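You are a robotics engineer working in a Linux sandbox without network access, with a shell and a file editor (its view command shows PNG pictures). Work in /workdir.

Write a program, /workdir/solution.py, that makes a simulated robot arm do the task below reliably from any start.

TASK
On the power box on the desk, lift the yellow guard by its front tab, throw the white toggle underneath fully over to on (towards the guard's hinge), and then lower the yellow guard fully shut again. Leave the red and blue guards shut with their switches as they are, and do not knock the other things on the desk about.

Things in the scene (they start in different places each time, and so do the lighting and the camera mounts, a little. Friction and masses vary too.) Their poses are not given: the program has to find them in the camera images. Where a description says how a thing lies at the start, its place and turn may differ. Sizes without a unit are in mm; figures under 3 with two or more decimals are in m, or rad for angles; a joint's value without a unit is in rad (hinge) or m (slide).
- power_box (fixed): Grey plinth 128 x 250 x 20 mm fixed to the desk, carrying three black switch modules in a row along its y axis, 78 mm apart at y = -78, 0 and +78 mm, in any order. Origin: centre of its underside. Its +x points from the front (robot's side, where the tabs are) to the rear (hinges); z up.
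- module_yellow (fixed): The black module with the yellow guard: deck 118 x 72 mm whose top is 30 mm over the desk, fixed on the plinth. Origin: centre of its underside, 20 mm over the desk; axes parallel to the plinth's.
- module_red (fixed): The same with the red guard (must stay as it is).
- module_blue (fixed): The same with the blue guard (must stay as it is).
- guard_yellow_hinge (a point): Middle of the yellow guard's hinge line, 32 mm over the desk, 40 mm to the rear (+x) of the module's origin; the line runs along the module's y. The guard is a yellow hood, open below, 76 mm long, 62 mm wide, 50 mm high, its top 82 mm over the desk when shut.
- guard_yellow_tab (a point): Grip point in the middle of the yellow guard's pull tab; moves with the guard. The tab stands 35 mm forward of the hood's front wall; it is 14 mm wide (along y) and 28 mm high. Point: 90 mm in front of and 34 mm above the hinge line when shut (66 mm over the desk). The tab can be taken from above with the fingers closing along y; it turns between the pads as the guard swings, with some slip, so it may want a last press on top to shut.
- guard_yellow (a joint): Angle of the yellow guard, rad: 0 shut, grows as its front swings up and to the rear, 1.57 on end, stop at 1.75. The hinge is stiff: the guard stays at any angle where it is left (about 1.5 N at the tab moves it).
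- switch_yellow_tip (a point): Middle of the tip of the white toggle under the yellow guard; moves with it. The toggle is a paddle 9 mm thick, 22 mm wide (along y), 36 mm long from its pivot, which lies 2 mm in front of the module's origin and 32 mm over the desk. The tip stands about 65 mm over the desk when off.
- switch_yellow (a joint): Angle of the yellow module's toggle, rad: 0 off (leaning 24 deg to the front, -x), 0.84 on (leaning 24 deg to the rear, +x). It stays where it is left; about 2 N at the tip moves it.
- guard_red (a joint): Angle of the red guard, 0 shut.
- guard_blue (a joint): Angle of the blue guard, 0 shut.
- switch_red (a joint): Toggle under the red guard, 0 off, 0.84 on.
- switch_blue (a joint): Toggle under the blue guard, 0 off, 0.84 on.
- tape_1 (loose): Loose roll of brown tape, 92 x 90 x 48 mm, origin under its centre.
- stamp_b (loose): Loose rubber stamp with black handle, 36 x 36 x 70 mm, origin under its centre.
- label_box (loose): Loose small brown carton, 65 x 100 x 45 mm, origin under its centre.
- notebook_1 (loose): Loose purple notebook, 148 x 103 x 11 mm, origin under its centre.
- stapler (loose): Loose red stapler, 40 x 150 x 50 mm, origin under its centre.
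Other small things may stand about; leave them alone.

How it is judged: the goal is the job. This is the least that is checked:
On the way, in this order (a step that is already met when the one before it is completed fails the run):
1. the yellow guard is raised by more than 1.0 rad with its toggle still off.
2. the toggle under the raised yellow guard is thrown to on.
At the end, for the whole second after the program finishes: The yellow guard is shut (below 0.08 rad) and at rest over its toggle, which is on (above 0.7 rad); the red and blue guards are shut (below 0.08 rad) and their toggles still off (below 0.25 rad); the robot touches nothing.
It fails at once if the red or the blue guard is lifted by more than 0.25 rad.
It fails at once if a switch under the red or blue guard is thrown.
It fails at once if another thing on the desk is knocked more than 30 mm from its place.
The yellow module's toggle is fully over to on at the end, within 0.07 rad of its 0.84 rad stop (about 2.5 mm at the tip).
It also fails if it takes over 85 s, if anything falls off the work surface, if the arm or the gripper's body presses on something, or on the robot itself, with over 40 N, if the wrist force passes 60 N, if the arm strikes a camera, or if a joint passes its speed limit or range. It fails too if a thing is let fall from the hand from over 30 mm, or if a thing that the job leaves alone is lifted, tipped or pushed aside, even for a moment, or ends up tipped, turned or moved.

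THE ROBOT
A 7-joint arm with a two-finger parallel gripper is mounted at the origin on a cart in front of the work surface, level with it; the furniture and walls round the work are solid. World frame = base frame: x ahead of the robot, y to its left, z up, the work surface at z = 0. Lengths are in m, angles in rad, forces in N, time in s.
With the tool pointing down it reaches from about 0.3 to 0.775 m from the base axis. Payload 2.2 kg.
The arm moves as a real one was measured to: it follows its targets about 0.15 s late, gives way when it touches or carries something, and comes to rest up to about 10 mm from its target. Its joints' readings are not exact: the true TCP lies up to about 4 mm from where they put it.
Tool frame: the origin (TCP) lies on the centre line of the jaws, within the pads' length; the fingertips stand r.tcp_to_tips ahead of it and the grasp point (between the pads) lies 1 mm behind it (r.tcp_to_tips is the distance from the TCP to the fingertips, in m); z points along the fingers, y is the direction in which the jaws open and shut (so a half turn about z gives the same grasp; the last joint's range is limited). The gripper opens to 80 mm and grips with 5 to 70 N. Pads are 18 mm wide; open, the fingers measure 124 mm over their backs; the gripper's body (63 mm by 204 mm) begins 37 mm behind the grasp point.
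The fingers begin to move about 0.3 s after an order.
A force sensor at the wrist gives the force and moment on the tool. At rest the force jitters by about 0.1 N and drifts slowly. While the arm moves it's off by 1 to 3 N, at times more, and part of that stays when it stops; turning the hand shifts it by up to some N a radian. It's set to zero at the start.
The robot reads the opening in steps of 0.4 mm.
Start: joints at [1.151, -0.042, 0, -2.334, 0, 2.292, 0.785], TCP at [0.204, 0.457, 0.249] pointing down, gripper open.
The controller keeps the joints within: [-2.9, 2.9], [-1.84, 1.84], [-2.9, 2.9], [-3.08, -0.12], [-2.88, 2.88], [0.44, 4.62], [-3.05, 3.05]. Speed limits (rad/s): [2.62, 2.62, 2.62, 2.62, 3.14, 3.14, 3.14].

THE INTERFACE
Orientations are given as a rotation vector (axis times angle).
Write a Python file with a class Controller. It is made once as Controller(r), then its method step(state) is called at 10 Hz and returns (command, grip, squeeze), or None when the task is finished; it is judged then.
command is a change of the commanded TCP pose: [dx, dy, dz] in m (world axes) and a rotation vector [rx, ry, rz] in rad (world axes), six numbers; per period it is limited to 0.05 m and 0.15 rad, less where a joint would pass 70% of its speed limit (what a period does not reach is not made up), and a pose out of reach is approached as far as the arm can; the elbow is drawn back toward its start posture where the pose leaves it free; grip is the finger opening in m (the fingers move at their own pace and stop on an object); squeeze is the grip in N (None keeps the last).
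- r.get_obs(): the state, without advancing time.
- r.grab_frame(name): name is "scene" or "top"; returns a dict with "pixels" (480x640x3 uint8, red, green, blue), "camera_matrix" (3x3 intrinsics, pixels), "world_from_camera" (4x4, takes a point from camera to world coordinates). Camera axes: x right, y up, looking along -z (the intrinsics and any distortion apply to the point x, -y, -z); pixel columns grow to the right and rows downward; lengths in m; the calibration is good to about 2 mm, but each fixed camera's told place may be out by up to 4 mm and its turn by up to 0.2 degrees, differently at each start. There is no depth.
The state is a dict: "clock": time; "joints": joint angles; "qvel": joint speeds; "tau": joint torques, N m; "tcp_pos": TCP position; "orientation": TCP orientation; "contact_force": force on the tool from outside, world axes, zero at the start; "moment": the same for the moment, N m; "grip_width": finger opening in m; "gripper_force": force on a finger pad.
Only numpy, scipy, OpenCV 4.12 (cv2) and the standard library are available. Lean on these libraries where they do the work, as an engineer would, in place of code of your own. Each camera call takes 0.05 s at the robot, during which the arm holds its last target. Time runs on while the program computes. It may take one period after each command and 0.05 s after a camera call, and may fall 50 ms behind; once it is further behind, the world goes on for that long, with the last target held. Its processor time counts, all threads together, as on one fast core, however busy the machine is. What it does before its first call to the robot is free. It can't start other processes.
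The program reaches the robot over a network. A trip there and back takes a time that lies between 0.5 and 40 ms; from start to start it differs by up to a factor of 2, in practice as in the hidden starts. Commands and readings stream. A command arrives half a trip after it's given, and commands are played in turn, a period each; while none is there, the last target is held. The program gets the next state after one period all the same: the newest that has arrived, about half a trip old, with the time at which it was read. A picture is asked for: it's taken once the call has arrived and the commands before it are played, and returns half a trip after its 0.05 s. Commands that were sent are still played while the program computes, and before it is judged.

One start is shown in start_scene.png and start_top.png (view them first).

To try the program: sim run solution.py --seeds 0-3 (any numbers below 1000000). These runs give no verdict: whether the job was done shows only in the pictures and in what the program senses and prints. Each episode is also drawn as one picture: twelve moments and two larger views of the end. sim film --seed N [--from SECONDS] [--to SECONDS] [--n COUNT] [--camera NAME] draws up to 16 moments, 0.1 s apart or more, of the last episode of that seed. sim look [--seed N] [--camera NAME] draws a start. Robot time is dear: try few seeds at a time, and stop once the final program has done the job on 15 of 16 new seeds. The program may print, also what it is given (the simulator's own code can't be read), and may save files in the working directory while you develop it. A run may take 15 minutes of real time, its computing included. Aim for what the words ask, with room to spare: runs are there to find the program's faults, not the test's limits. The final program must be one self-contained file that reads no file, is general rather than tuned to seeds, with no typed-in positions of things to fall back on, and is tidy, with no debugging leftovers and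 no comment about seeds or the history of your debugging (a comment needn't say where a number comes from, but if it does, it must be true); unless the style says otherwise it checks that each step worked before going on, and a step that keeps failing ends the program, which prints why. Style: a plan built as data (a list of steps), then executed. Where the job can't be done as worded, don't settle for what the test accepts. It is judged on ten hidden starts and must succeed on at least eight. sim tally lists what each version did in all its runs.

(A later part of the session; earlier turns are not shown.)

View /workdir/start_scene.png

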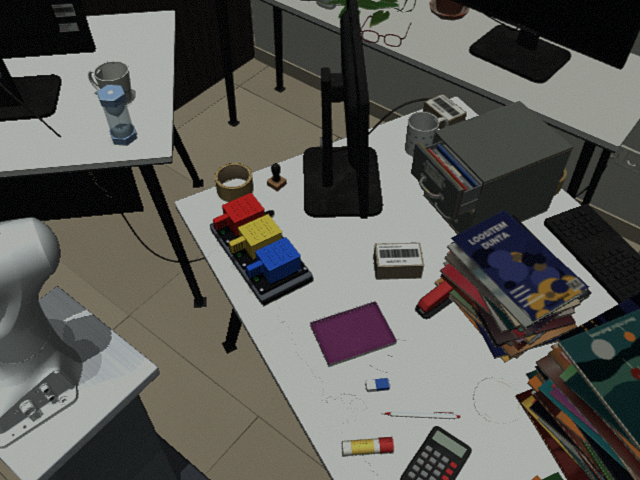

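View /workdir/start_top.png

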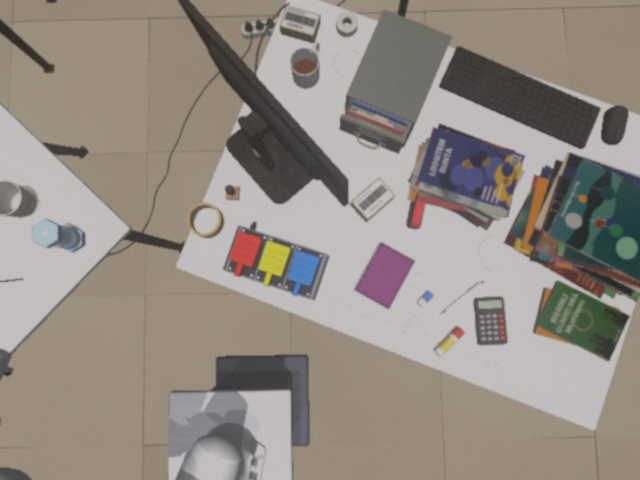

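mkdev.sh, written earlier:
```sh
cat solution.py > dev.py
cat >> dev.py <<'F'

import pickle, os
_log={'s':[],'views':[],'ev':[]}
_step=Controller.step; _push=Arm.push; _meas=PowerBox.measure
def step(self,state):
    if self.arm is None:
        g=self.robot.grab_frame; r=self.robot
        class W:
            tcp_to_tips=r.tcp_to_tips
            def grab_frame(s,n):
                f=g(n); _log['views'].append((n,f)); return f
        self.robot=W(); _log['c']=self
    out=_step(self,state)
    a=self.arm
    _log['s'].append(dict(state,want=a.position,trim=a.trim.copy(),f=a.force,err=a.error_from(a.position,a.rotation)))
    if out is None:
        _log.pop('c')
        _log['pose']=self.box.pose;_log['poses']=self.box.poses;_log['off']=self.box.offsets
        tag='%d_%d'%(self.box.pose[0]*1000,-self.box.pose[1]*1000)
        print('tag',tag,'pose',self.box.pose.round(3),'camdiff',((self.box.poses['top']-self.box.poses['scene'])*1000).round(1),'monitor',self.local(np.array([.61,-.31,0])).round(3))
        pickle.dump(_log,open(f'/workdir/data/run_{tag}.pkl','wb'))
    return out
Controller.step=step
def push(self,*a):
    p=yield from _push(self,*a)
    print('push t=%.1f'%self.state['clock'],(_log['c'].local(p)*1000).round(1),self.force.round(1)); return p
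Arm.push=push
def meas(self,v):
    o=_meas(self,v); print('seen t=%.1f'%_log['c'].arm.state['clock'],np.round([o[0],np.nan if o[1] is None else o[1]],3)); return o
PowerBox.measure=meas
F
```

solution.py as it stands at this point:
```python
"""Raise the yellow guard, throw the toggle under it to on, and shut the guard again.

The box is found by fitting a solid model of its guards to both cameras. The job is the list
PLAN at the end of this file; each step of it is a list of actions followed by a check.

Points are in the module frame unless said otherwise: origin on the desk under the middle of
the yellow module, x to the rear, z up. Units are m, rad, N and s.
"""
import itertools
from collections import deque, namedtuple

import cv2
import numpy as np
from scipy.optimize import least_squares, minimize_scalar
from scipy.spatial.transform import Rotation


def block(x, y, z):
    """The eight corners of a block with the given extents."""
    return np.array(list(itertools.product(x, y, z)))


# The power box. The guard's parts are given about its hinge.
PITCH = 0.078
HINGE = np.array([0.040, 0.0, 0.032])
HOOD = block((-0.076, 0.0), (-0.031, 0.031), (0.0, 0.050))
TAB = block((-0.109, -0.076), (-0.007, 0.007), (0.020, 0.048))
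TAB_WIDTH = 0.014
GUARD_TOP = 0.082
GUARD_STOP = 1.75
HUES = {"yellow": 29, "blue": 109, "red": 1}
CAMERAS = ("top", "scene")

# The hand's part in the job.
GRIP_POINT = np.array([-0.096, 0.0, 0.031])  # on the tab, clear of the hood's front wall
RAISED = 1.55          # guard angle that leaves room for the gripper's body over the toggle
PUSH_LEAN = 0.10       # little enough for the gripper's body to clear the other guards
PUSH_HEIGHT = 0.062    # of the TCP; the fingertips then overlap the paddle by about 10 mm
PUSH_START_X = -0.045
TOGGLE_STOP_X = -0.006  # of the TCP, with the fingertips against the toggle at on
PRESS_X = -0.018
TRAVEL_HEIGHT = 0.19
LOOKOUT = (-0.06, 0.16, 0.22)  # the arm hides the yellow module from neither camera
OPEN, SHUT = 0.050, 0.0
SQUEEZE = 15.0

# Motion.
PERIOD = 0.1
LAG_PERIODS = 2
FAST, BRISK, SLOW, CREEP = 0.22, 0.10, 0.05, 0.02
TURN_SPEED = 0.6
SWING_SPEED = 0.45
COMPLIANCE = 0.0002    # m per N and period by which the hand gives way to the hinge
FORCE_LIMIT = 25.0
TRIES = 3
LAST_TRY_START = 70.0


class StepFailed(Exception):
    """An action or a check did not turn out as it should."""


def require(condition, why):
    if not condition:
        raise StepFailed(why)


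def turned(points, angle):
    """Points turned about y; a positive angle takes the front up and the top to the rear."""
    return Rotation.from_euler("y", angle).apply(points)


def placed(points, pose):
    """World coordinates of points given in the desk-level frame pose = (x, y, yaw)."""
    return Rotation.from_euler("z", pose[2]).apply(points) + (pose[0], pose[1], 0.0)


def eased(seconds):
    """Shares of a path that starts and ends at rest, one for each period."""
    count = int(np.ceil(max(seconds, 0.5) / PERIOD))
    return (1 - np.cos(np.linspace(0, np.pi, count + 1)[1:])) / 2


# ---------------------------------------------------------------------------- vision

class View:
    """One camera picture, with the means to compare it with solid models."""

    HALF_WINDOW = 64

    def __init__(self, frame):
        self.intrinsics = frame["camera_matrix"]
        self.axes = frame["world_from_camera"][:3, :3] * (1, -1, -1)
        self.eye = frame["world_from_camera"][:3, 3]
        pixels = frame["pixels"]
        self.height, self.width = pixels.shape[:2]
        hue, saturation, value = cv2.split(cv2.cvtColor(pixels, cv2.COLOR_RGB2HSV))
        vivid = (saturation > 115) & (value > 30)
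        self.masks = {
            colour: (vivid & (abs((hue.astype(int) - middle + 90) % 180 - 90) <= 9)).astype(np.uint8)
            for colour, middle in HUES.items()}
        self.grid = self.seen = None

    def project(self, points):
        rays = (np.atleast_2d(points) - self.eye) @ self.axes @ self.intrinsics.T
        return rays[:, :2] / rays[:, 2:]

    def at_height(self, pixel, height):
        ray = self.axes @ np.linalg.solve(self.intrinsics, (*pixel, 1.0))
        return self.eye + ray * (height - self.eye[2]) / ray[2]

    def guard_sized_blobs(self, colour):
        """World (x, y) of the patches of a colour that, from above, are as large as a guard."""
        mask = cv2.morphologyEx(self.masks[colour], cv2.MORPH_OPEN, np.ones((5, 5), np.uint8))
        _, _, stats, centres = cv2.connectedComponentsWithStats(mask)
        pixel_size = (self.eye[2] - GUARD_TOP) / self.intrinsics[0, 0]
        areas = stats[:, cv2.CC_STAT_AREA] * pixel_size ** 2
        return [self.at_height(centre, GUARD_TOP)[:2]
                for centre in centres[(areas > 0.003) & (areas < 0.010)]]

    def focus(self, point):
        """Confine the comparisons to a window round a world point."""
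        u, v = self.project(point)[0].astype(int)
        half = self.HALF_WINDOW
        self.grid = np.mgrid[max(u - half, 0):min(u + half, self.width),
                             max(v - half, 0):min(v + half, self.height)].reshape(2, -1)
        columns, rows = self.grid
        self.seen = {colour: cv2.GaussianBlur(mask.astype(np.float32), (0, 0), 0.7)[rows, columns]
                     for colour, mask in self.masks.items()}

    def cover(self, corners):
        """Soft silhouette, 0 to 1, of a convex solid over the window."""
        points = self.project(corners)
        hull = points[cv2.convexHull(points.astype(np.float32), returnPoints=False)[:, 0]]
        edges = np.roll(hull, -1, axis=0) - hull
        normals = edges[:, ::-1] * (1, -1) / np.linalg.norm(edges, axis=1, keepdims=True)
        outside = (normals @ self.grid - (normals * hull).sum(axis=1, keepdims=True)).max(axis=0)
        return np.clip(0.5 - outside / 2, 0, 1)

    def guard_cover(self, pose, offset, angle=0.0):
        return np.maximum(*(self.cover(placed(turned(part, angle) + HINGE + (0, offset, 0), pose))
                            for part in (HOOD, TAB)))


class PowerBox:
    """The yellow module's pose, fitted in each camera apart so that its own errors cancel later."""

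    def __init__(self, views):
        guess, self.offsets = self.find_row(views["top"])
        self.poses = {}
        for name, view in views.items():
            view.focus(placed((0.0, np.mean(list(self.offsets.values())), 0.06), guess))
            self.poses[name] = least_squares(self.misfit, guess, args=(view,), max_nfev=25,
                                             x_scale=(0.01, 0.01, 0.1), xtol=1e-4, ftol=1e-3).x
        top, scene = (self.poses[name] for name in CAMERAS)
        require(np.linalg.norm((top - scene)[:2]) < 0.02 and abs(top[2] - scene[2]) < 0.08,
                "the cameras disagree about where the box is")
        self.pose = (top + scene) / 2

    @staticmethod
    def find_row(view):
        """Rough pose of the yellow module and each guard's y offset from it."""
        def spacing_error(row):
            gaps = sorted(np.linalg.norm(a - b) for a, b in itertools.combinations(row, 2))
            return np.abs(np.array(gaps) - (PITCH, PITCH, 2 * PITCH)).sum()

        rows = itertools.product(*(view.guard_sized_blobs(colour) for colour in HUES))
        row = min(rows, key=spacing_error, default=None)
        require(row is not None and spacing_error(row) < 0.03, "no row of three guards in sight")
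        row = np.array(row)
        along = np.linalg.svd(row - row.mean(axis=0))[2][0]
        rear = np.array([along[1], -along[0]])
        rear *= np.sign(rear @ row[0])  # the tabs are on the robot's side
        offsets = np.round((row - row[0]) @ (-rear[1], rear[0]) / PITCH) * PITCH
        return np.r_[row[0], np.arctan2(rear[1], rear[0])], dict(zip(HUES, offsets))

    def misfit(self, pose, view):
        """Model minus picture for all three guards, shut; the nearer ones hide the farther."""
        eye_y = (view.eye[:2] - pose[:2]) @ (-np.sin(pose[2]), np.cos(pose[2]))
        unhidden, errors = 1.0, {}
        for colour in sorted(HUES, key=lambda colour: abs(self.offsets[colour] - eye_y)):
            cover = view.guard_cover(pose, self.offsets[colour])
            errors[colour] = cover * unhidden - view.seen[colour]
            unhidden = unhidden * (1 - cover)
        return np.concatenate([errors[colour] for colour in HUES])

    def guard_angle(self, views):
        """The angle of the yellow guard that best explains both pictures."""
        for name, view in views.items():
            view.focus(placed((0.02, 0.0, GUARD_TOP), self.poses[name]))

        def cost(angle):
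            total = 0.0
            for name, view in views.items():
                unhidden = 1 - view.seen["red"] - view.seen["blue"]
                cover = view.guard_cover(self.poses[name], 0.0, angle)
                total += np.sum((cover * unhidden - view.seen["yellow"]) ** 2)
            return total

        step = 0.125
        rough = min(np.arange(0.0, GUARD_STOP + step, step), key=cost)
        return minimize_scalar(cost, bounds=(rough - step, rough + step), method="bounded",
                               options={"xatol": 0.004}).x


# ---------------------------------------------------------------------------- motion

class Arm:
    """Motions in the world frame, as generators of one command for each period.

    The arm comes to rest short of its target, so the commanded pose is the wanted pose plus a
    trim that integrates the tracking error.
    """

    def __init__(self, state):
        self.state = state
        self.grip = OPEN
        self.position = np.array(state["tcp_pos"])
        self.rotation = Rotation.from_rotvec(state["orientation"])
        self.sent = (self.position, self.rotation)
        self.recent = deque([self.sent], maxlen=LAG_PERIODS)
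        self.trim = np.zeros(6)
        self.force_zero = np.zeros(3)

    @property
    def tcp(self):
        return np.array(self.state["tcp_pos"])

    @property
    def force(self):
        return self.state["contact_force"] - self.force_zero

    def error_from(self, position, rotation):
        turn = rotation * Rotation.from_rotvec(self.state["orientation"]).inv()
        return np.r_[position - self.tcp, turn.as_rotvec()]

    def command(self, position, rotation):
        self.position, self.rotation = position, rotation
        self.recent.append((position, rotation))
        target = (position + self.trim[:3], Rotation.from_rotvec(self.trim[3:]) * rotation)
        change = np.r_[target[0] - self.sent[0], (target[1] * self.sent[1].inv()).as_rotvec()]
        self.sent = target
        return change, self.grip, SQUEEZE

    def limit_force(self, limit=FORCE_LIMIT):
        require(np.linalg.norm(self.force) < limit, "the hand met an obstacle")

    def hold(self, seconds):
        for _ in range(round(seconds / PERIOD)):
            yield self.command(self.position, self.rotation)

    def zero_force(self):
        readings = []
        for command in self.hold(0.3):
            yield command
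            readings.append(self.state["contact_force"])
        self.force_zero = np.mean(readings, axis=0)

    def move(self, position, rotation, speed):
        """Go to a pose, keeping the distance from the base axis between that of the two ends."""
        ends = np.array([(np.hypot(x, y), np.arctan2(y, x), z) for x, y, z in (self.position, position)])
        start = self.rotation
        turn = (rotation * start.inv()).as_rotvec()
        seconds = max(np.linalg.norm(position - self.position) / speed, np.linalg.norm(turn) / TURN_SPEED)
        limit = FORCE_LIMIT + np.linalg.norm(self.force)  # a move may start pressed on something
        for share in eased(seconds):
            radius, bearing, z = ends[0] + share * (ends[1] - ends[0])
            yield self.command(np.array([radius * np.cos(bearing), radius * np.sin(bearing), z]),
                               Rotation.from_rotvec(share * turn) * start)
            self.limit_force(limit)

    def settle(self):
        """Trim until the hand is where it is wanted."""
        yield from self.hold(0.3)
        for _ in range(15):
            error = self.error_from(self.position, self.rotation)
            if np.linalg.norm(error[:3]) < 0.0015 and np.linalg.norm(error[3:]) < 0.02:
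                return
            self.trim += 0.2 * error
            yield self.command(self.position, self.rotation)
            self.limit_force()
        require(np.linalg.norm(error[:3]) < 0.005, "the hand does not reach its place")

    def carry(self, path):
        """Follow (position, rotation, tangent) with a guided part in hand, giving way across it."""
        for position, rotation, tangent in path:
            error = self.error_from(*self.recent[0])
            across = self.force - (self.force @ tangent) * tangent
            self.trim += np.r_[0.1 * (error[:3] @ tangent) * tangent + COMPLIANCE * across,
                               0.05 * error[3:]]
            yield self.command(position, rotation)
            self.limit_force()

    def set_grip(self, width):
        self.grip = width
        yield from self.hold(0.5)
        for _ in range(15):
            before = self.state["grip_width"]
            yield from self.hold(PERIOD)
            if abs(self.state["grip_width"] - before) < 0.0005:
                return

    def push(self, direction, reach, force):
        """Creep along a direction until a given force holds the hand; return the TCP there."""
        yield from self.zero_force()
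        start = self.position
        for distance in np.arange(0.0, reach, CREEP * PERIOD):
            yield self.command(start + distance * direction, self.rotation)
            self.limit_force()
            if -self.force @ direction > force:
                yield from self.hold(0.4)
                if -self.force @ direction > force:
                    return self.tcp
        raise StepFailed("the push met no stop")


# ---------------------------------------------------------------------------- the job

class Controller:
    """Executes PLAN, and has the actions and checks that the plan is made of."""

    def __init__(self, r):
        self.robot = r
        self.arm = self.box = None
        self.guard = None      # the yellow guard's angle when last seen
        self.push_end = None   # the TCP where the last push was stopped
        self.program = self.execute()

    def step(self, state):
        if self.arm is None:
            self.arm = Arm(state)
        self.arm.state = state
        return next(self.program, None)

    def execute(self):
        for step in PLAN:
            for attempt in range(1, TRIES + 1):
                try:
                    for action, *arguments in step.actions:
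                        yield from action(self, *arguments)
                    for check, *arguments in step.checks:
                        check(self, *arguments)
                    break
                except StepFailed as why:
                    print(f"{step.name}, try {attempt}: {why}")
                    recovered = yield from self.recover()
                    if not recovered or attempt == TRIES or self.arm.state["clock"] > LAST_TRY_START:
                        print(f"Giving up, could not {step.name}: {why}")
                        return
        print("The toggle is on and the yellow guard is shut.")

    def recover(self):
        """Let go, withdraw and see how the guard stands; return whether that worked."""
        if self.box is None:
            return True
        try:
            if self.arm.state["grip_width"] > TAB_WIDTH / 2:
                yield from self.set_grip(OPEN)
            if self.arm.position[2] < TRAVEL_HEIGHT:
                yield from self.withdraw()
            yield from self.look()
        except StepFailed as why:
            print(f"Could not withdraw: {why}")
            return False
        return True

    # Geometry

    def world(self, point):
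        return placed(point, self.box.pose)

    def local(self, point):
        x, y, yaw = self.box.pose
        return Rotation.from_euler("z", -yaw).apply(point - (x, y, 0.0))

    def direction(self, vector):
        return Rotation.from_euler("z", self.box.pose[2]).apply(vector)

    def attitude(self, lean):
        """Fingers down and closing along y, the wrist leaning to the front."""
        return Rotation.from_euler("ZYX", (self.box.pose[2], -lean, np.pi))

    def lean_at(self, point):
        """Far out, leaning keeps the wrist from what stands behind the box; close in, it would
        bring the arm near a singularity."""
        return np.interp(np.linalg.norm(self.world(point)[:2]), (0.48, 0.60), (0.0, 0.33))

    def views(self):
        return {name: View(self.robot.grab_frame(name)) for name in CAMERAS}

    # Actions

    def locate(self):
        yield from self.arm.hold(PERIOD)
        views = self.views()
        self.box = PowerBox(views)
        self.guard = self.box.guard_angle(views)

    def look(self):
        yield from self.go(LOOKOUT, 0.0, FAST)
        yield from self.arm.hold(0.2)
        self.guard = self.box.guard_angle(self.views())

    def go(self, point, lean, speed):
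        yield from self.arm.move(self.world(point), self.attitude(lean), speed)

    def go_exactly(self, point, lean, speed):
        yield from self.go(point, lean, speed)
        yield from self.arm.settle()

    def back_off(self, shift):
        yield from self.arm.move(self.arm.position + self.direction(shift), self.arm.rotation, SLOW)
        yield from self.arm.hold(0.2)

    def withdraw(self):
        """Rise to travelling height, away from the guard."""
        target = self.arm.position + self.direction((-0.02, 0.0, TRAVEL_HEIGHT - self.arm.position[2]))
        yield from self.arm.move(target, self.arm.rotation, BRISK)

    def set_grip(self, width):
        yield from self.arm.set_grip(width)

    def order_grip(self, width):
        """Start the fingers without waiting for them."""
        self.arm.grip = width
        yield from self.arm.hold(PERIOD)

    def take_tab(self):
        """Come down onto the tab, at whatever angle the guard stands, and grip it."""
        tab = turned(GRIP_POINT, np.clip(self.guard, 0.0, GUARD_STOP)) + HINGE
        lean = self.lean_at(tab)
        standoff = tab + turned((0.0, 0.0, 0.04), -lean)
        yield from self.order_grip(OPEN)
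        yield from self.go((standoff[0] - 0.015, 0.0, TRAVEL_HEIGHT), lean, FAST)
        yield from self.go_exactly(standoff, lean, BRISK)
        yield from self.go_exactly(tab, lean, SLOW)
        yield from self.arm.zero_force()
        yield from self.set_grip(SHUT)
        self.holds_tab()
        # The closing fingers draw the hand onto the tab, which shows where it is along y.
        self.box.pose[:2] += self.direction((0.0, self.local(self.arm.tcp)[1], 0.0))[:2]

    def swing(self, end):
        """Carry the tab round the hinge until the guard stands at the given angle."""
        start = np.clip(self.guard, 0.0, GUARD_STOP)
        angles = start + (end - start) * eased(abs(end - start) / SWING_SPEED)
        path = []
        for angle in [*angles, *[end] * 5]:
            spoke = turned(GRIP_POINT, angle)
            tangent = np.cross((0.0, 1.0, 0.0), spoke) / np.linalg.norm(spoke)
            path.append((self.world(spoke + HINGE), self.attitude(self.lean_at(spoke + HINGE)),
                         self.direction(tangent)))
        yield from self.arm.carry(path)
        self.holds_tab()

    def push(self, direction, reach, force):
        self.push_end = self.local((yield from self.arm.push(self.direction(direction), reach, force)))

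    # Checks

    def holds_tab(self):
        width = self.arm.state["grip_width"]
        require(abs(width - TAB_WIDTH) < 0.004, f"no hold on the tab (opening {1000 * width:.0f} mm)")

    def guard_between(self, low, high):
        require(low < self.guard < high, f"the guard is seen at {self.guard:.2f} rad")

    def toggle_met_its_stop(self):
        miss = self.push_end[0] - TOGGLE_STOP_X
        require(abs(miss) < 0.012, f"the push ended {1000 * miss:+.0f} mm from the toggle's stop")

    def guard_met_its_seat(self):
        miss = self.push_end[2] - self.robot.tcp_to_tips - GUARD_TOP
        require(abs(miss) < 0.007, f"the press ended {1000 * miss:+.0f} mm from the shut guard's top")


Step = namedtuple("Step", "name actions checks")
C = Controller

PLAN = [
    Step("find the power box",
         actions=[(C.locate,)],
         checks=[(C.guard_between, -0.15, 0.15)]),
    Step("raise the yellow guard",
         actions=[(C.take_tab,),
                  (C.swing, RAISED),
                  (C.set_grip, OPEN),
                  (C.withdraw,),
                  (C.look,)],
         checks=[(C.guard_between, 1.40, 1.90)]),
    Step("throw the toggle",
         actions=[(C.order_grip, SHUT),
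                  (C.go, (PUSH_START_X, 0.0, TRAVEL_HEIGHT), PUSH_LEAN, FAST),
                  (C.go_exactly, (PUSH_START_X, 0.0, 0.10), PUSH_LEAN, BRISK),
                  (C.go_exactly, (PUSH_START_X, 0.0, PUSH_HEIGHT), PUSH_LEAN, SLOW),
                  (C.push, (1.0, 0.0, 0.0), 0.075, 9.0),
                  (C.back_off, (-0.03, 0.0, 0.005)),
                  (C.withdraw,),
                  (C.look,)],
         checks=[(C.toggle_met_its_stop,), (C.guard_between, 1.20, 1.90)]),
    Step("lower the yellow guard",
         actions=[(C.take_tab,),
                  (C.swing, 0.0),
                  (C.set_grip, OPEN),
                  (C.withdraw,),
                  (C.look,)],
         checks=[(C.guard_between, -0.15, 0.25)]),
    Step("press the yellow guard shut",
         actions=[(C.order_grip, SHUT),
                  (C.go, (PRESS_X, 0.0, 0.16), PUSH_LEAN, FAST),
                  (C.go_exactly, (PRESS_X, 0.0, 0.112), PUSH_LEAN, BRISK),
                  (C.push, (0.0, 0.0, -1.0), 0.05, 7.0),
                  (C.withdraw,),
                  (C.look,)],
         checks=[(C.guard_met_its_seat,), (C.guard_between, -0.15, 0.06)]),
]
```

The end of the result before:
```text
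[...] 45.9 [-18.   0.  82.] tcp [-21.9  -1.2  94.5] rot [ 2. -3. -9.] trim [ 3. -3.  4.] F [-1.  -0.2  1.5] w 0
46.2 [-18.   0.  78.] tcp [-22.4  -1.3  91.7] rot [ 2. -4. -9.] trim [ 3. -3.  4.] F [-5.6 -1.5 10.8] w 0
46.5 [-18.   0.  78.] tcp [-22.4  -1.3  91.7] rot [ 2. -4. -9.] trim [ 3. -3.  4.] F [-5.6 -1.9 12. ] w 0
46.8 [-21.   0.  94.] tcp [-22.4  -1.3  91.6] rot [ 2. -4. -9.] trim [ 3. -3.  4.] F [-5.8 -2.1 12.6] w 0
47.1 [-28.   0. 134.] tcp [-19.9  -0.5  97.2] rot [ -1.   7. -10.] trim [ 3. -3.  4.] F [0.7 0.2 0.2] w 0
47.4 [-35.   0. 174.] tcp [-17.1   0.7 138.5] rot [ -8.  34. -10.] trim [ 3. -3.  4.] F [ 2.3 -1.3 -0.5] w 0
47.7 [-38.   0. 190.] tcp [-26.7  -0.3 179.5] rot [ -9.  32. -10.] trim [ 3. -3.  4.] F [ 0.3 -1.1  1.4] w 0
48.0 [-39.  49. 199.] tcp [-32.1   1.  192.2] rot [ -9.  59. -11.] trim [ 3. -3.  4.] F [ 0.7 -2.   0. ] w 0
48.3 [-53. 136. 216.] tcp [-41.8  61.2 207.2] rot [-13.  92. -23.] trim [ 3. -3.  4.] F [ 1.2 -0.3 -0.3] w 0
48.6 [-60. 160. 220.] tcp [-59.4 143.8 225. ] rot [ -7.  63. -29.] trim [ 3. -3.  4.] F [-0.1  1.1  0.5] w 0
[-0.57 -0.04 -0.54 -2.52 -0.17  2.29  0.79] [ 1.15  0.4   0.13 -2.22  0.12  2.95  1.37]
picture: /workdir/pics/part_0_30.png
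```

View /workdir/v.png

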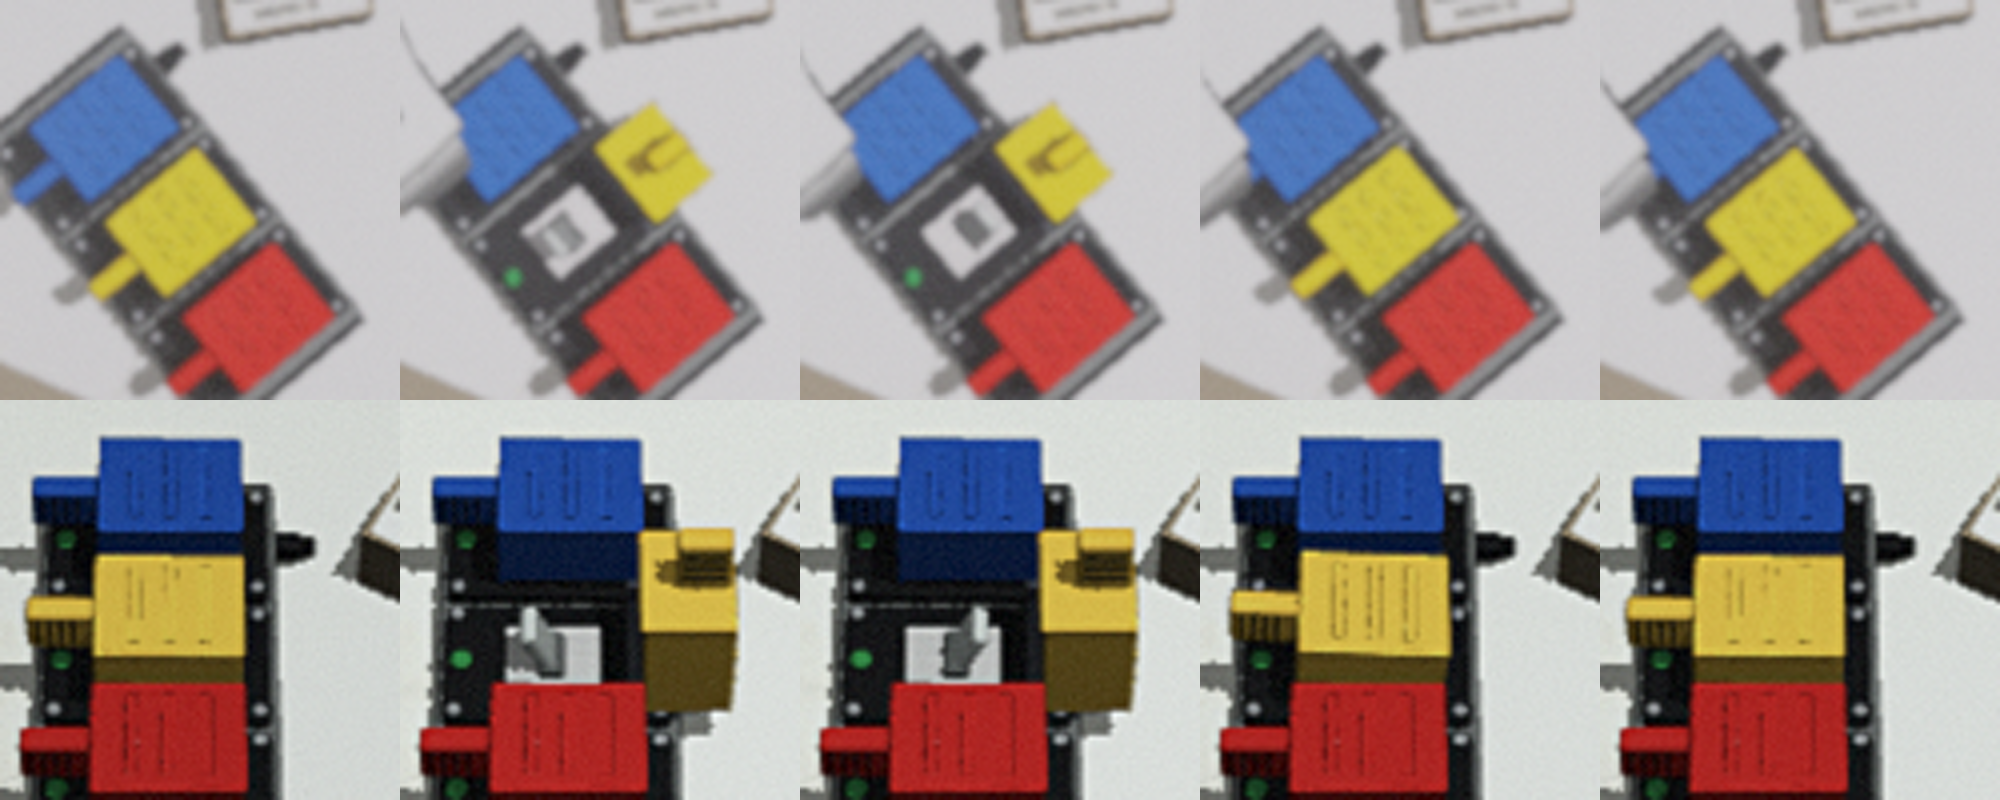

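```bash
cd /workdir; python3 - <<'E'
s=open('solution.py').read()
def rep(a,b):
    global s
    assert s.count(a)==1,a
    s=s.replace(a,b)
rep("[-0.096, 0.0, 0.031]","[-0.098, 0.0, 0.031]")
rep("RAISED = 1.55 ","RAISED = 1.54 ")
rep("""                  (C.swing, RAISED),
                  (C.set_grip, OPEN),
""","""                  (C.swing, RAISED),
                  (C.set_grip, OPEN),
                  (C.back_off, (-0.035, 0.0, 0.02)),
""")
rep("(-0.03, 0.0, 0.005)","(-0.03, 0.0, 0.01)")
rep("""                    for check, *arguments in step.checks:
                        check(self, *arguments)
                    break
""","""                    findings = [check(self, *arguments) for check, *arguments in step.checks]
                    print(f"{step.name}: done; {', '.join(findings)}")
                    break
""")
rep("""    # Checks

""","""    # Checks: each returns what it found, or raises StepFailed with it.

""")
i=s.index("    def holds_tab");j=s.index("\n\nStep = ")
s=s[:i]+'''    def holds_tab(self):
        width = self.arm.state["grip_width"]
        return require(abs(width - TAB_WIDTH) < 0.004, f"jaws {1000 * width:.0f} mm apart at the tab")

    def guard_between(self, low, high):
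        return require(low < self.guard < high, f"guard seen at {self.guard:.2f} rad")

    def toggle_met_its_stop(self):
        miss = self.push_end[0] - TOGGLE_STOP_X
        return require(abs(miss) < 0.012, f"push ended {1000 * miss:+.1f} mm from the toggle's stop")

    def guard_met_its_seat(self):
        miss = self.push_end[2] - self.robot.tcp_to_tips - GUARD_TOP
        return require(abs(miss) < 0.008, f"press ended {1000 * miss:+.1f} mm from the shut guard's top")
'''+s[j:]
rep('''def require(condition, why):
    if not condition:
        raise StepFailed(why)
''','''def require(condition, finding):
    if not condition:
        raise StepFailed(finding)
    return finding
''')
rep('''print(f"{step.name}, try {attempt}: {why}")''','''print(f"{step.name}: try {attempt} failed; {why}")''')
open('solution.py','w').write(s)
E
sh mkdev.sh
cp dev.py fault.py; cat >> fault.py <<'E'
_carry=Arm.carry; _n=[0]
def carry(self,path):
    _n[0]+=1
    if _n[0] in (1,3):
        yield from _carry(self,path[:len(path)//2]); raise StepFailed('injected')
    yield from _carry(self,path)
Arm.carry=carry
E
sim run fault.py --seeds 40; sim run dev.py --seeds 2,3,16
cat > ov.py <<'E'
from solution import *
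import pickle,glob,os
P=block((-.0045,.0045),(-.011,.011),(0,.036));t=[]
for fn in sorted(glob.glob('data/run_*'),key=os.path.getmtime)[1:]:
    L=pickle.load(open(fn,'rb'));V=[f for n,f in L['views'] if n=='scene']
    if len(V)!=5: continue
    col=[]
    for f,a in((V[1],-.42),(V[2],.42)):
        v=View(f);u=v.project(placed((-.002,0,.05),L['poses']['scene']))[0].astype(int)-16
        im=cv2.resize(f['pixels'][u[1]:u[1]+32,u[0]:u[0]+32,::-1],None,fx=10,fy=10,interpolation=cv2.INTER_CUBIC)
        q=(v.project(placed(turned(P,a)+(-.002,0,.032),L['poses']['scene']))-u+.5)*10
        cv2.polylines(im,[cv2.convexHull(q.astype(np.int32))],True,(0,0,255));col.append(im)
    t.append(np.vstack(col))
cv2.imwrite('ov.png',np.hstack(t))
E
python3 ov.py
```

View /workdir/ov.png

```text
seed 40: ran (67.64 s, 0.21 s of it while the program computed)
  peaks (forces smoothed over 0.04 s; joint_speed as a share of its limit): {'wrist_N': 12.39, 'joint_speed': 0.3}
  printed:
    seen t=0.1 -0.007
    find the power box: done; guard seen at -0.01 rad
    raise the yellow guard: try 1 failed; injected
    seen t=12.8 0.892
    seen t=23.3 1.519
    raise the yellow guard: done; guard seen at 1.52 rad
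    push t=32.2 [-5.6  0.8 62.9] [-8.6  6.6  5.2]
    seen t=35.3 1.521
    throw the toggle: done; push ended +0.4 mm from the toggle's stop, guard seen at 1.52 rad
    lower the yellow guard: try 1 failed; injected
    seen t=46.5 0.637
    seen t=58.3 -0.006
    lower the yellow guard: done; guard seen at -0.01 rad
    push t=64.0 [-25.3  -2.5  91.7] [-4.9  2.5  9. ]
    seen t=66.2 -0.006
    press the yellow guard shut: done; press ended +1.7 mm from the shut guard's top, guard seen at -0.01 rad
    The toggle is on and the yellow guard is shut.
    q [-0.37 -0.04 -0.49 -2.51 -0.25  2.29  0.79] [ 1.15  0.41  0.12 -2.18  0.11  2.95  1.43] trim [11.  9.  7.] yshift [-0.   1.6  0. ]
    tag 490_214 pose [ 0.491 -0.214 -0.716] camdiff [ -8.9 -12.5  -1.8] monitor [0.153 0.006 0.   ]
seed 40 drawn, picture: /workdir/pics/film_11_40.png
1 run
seed 2: ran (49.78 s, 0.23 s of it while the program computed)
  peaks (forces smoothed over 0.04 s; joint_speed as a share of its limit): {'wrist_N': 13.38, 'joint_speed': 0.29}
  printed:
    seen t=0.1 -0.005
    find the power box: done; guard seen at -0.01 rad
    seen t=15.9 1.49
    raise the yellow guard: done; guard seen at 1.49 rad
    push t=24.7 [-8.3  0.  63. ] [-10.3   2.5   4.8]
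    seen t=27.8 1.489
    throw the toggle: done; push ended -2.3 mm from the toggle's stop, guard seen at 1.49 rad
    seen t=41.4 0.04
    lower the yellow guard: done; guard seen at 0.04 rad
    push t=46.2 [-21.9   0.2  91.7] [-6.9  1.5 11.1]
    seen t=48.3 -0.006
    press the yellow guard shut: done; press ended +1.7 mm from the shut guard's top, guard seen at -0.01 rad
    The toggle is on and the yellow guard is shut.
    q [-0.24 -0.04 -0.47 -2.5  -0.04  2.29  0.69] [ 1.15  0.42  0.15 -2.21  0.12  2.97  1.09] trim [14.  5.  7.] yshift [-0.   4.8  0. ]
    tag 529_127 pose [ 0.53  -0.128 -0.214] camdiff [ 5.  -4.8  0.8] monitor [ 0.117 -0.161  0.   ]
seed 3: ran (49.81 s, 0.17 s of it while the program computed)
  peaks (forces smoothed over 0.04 s; joint_speed as a share of its limit): {'wrist_N': 12.02, 'joint_speed': 0.3}
  printed:
    seen t=0.1 -0.002
    find the power box: done; guard seen at -0.00 rad
    seen t=15.9 1.5
    raise the yellow guard: done; guard seen at 1.50 rad
    push t=24.6 [-8.   0.2 63.2] [-9.8  3.5  5.4]
    seen t=27.7 1.504
    throw the toggle: done; push ended -2.0 mm from the toggle's stop, guard seen at 1.50 rad
    seen t=41.4 0.037
    lower the yellow guard: done; guard seen at 0.04 rad
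    push t=46.3 [-21.1   0.5  91.8] [-5.   1.8  8.8]
    seen t=48.4 -0.001
    press the yellow guard shut: done; press ended +1.8 mm from the shut guard's top, guard seen at -0.00 rad
    The toggle is on and the yellow guard is shut.
    q [-0.3  -0.04 -0.49 -2.5  -0.05  2.29  0.71] [ 1.15  0.43  0.15 -2.2   0.12  2.96  1.13] trim [14.  6.  7.] yshift [-0.  -0.2  0. ]
    tag 520_168 pose [ 0.521 -0.168 -0.326] camdiff [ 0.  -3.8  2.2] monitor [ 0.13  -0.106  0.   ]
seed 16: ran (49.87 s, 0.24 s of it while the program computed)
  peaks (forces smoothed over 0.04 s; joint_speed as a share of its limit): {'wrist_N': 13.51, 'joint_speed': 0.3}
  printed:
    seen t=0.1 0.007
    find the power box: done; guard seen at 0.01 rad
    seen t=16.1 1.476
    raise the yellow guard: done; guard seen at 1.48 rad
    push t=24.8 [-8.2 -1.5 62.8] [-10.8   0.7   4.5]
    seen t=27.9 1.475
    throw the toggle: done; push ended -2.2 mm from the toggle's stop, guard seen at 1.48 rad
    seen t=41.4 0.056
    lower the yellow guard: done; guard seen at 0.06 rad
    push t=46.3 [-21.    0.3  91.7] [-6.6  2.8 11.3]
    seen t=48.4 0.004
    press the yellow guard shut: done; press ended +1.7 mm from the shut guard's top, guard seen at 0.00 rad
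    The toggle is on and the yellow guard is shut.
    q [-0.62 -0.07 -0.54 -2.49 -0.01  2.29  0.31] [ 1.15  0.43  0.2  -2.19  0.24  2.93  0.79] trim [12.  6.  7.] yshift [-0.   1.6  0. ]
    tag 490_248 pose [ 0.491 -0.248 -0.196] camdiff [-4.5 -6.8  2.5] monitor [ 0.129 -0.037  0.   ]
seed 2 drawn, picture: /workdir/pics/film_14_2.png
seed 3 drawn, picture: /workdir/pics/film_14_3.png
seed 16 drawn, picture: /workdir/pics/film_14_16.png
3 run
```

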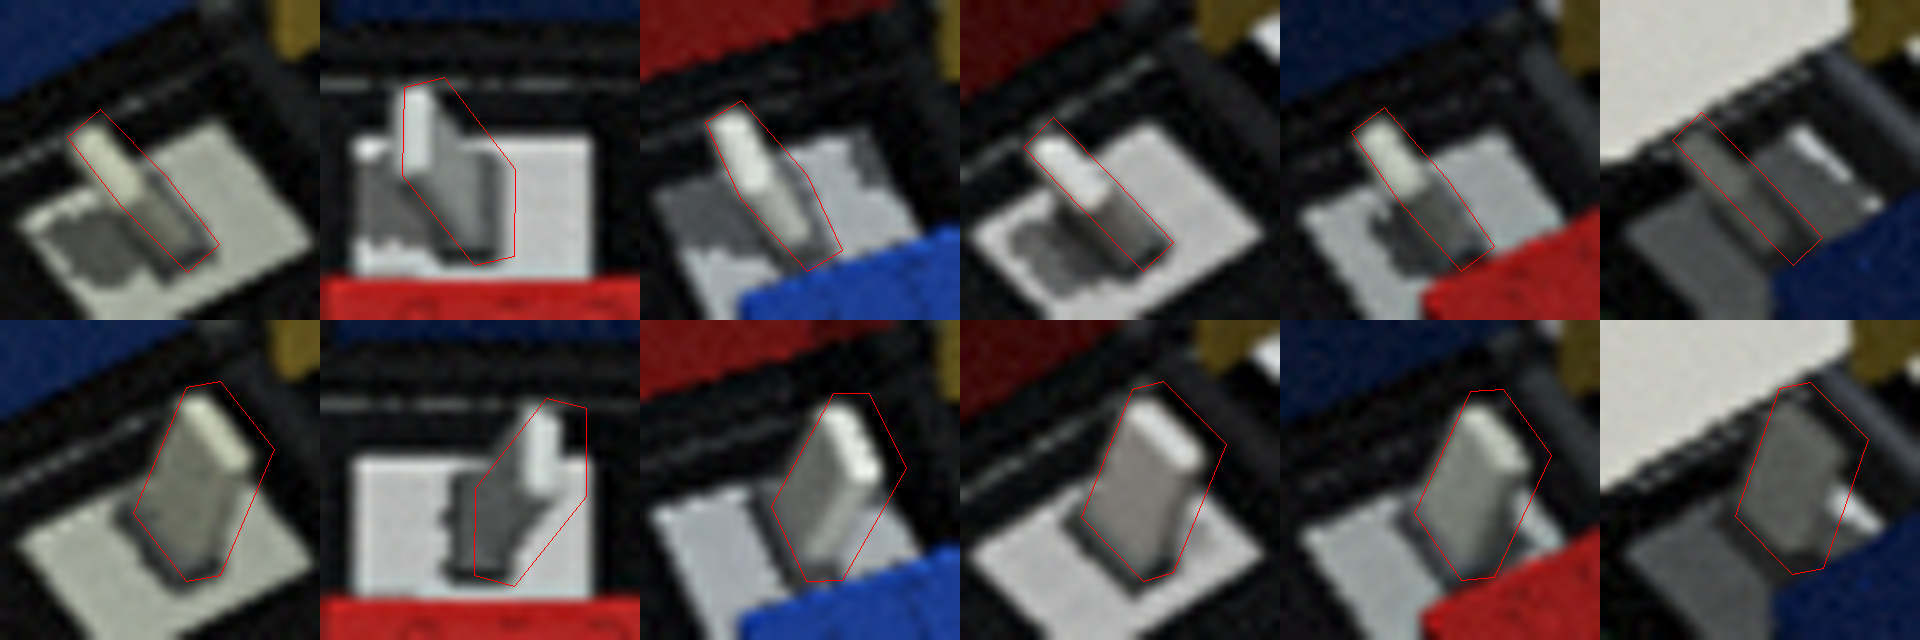

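```bash
cd /workdir; cat > oh.py <<'E'
import solution as S
from solution import *
import pickle,glob,os
H0,T0=S.HOOD.copy(),S.TAB.copy()
for fn in sorted(glob.glob('data/run_*'),key=os.path.getmtime)[1:]:
    L=pickle.load(open(fn,'rb'))
    if len(L['views'])!=10: continue
    V={n:View(f) for n,f in L['views'][2:4]}
    for n in V: V[n].focus(placed((.02,0,.08),L['poses'][n]))
    def res(p):
        S.HOOD=H0+(p[1],0,0);S.TAB=T0+(p[1],0,0)
        return np.concatenate([v.guard_cover(np.r_[placed((-p[1],0,0),L['poses'][n])[:2],L['poses'][n][2]],0,p[0])*(1-v.seen['red']-v.seen['blue'])-v.seen['yellow'] for n,v in V.items()])
    print(fn,least_squares(res,[1.5,.001],x_scale=[.1,.01]).x.round(4))
E
python3 oh.py
```

```text
data/run_495_213.pkl [1.5022e+00 7.0000e-04]
data/run_433_305.pkl [1.5335 0.0025]
data/run_509_253.pkl [1.5093e+00 4.0000e-04]
data/run_490_248.pkl [1.4832e+00 5.0000e-04]
data/run_520_168.pkl [1.5063e+00 3.0000e-04]
data/run_529_127.pkl [ 1.4889 -0.    ]
```

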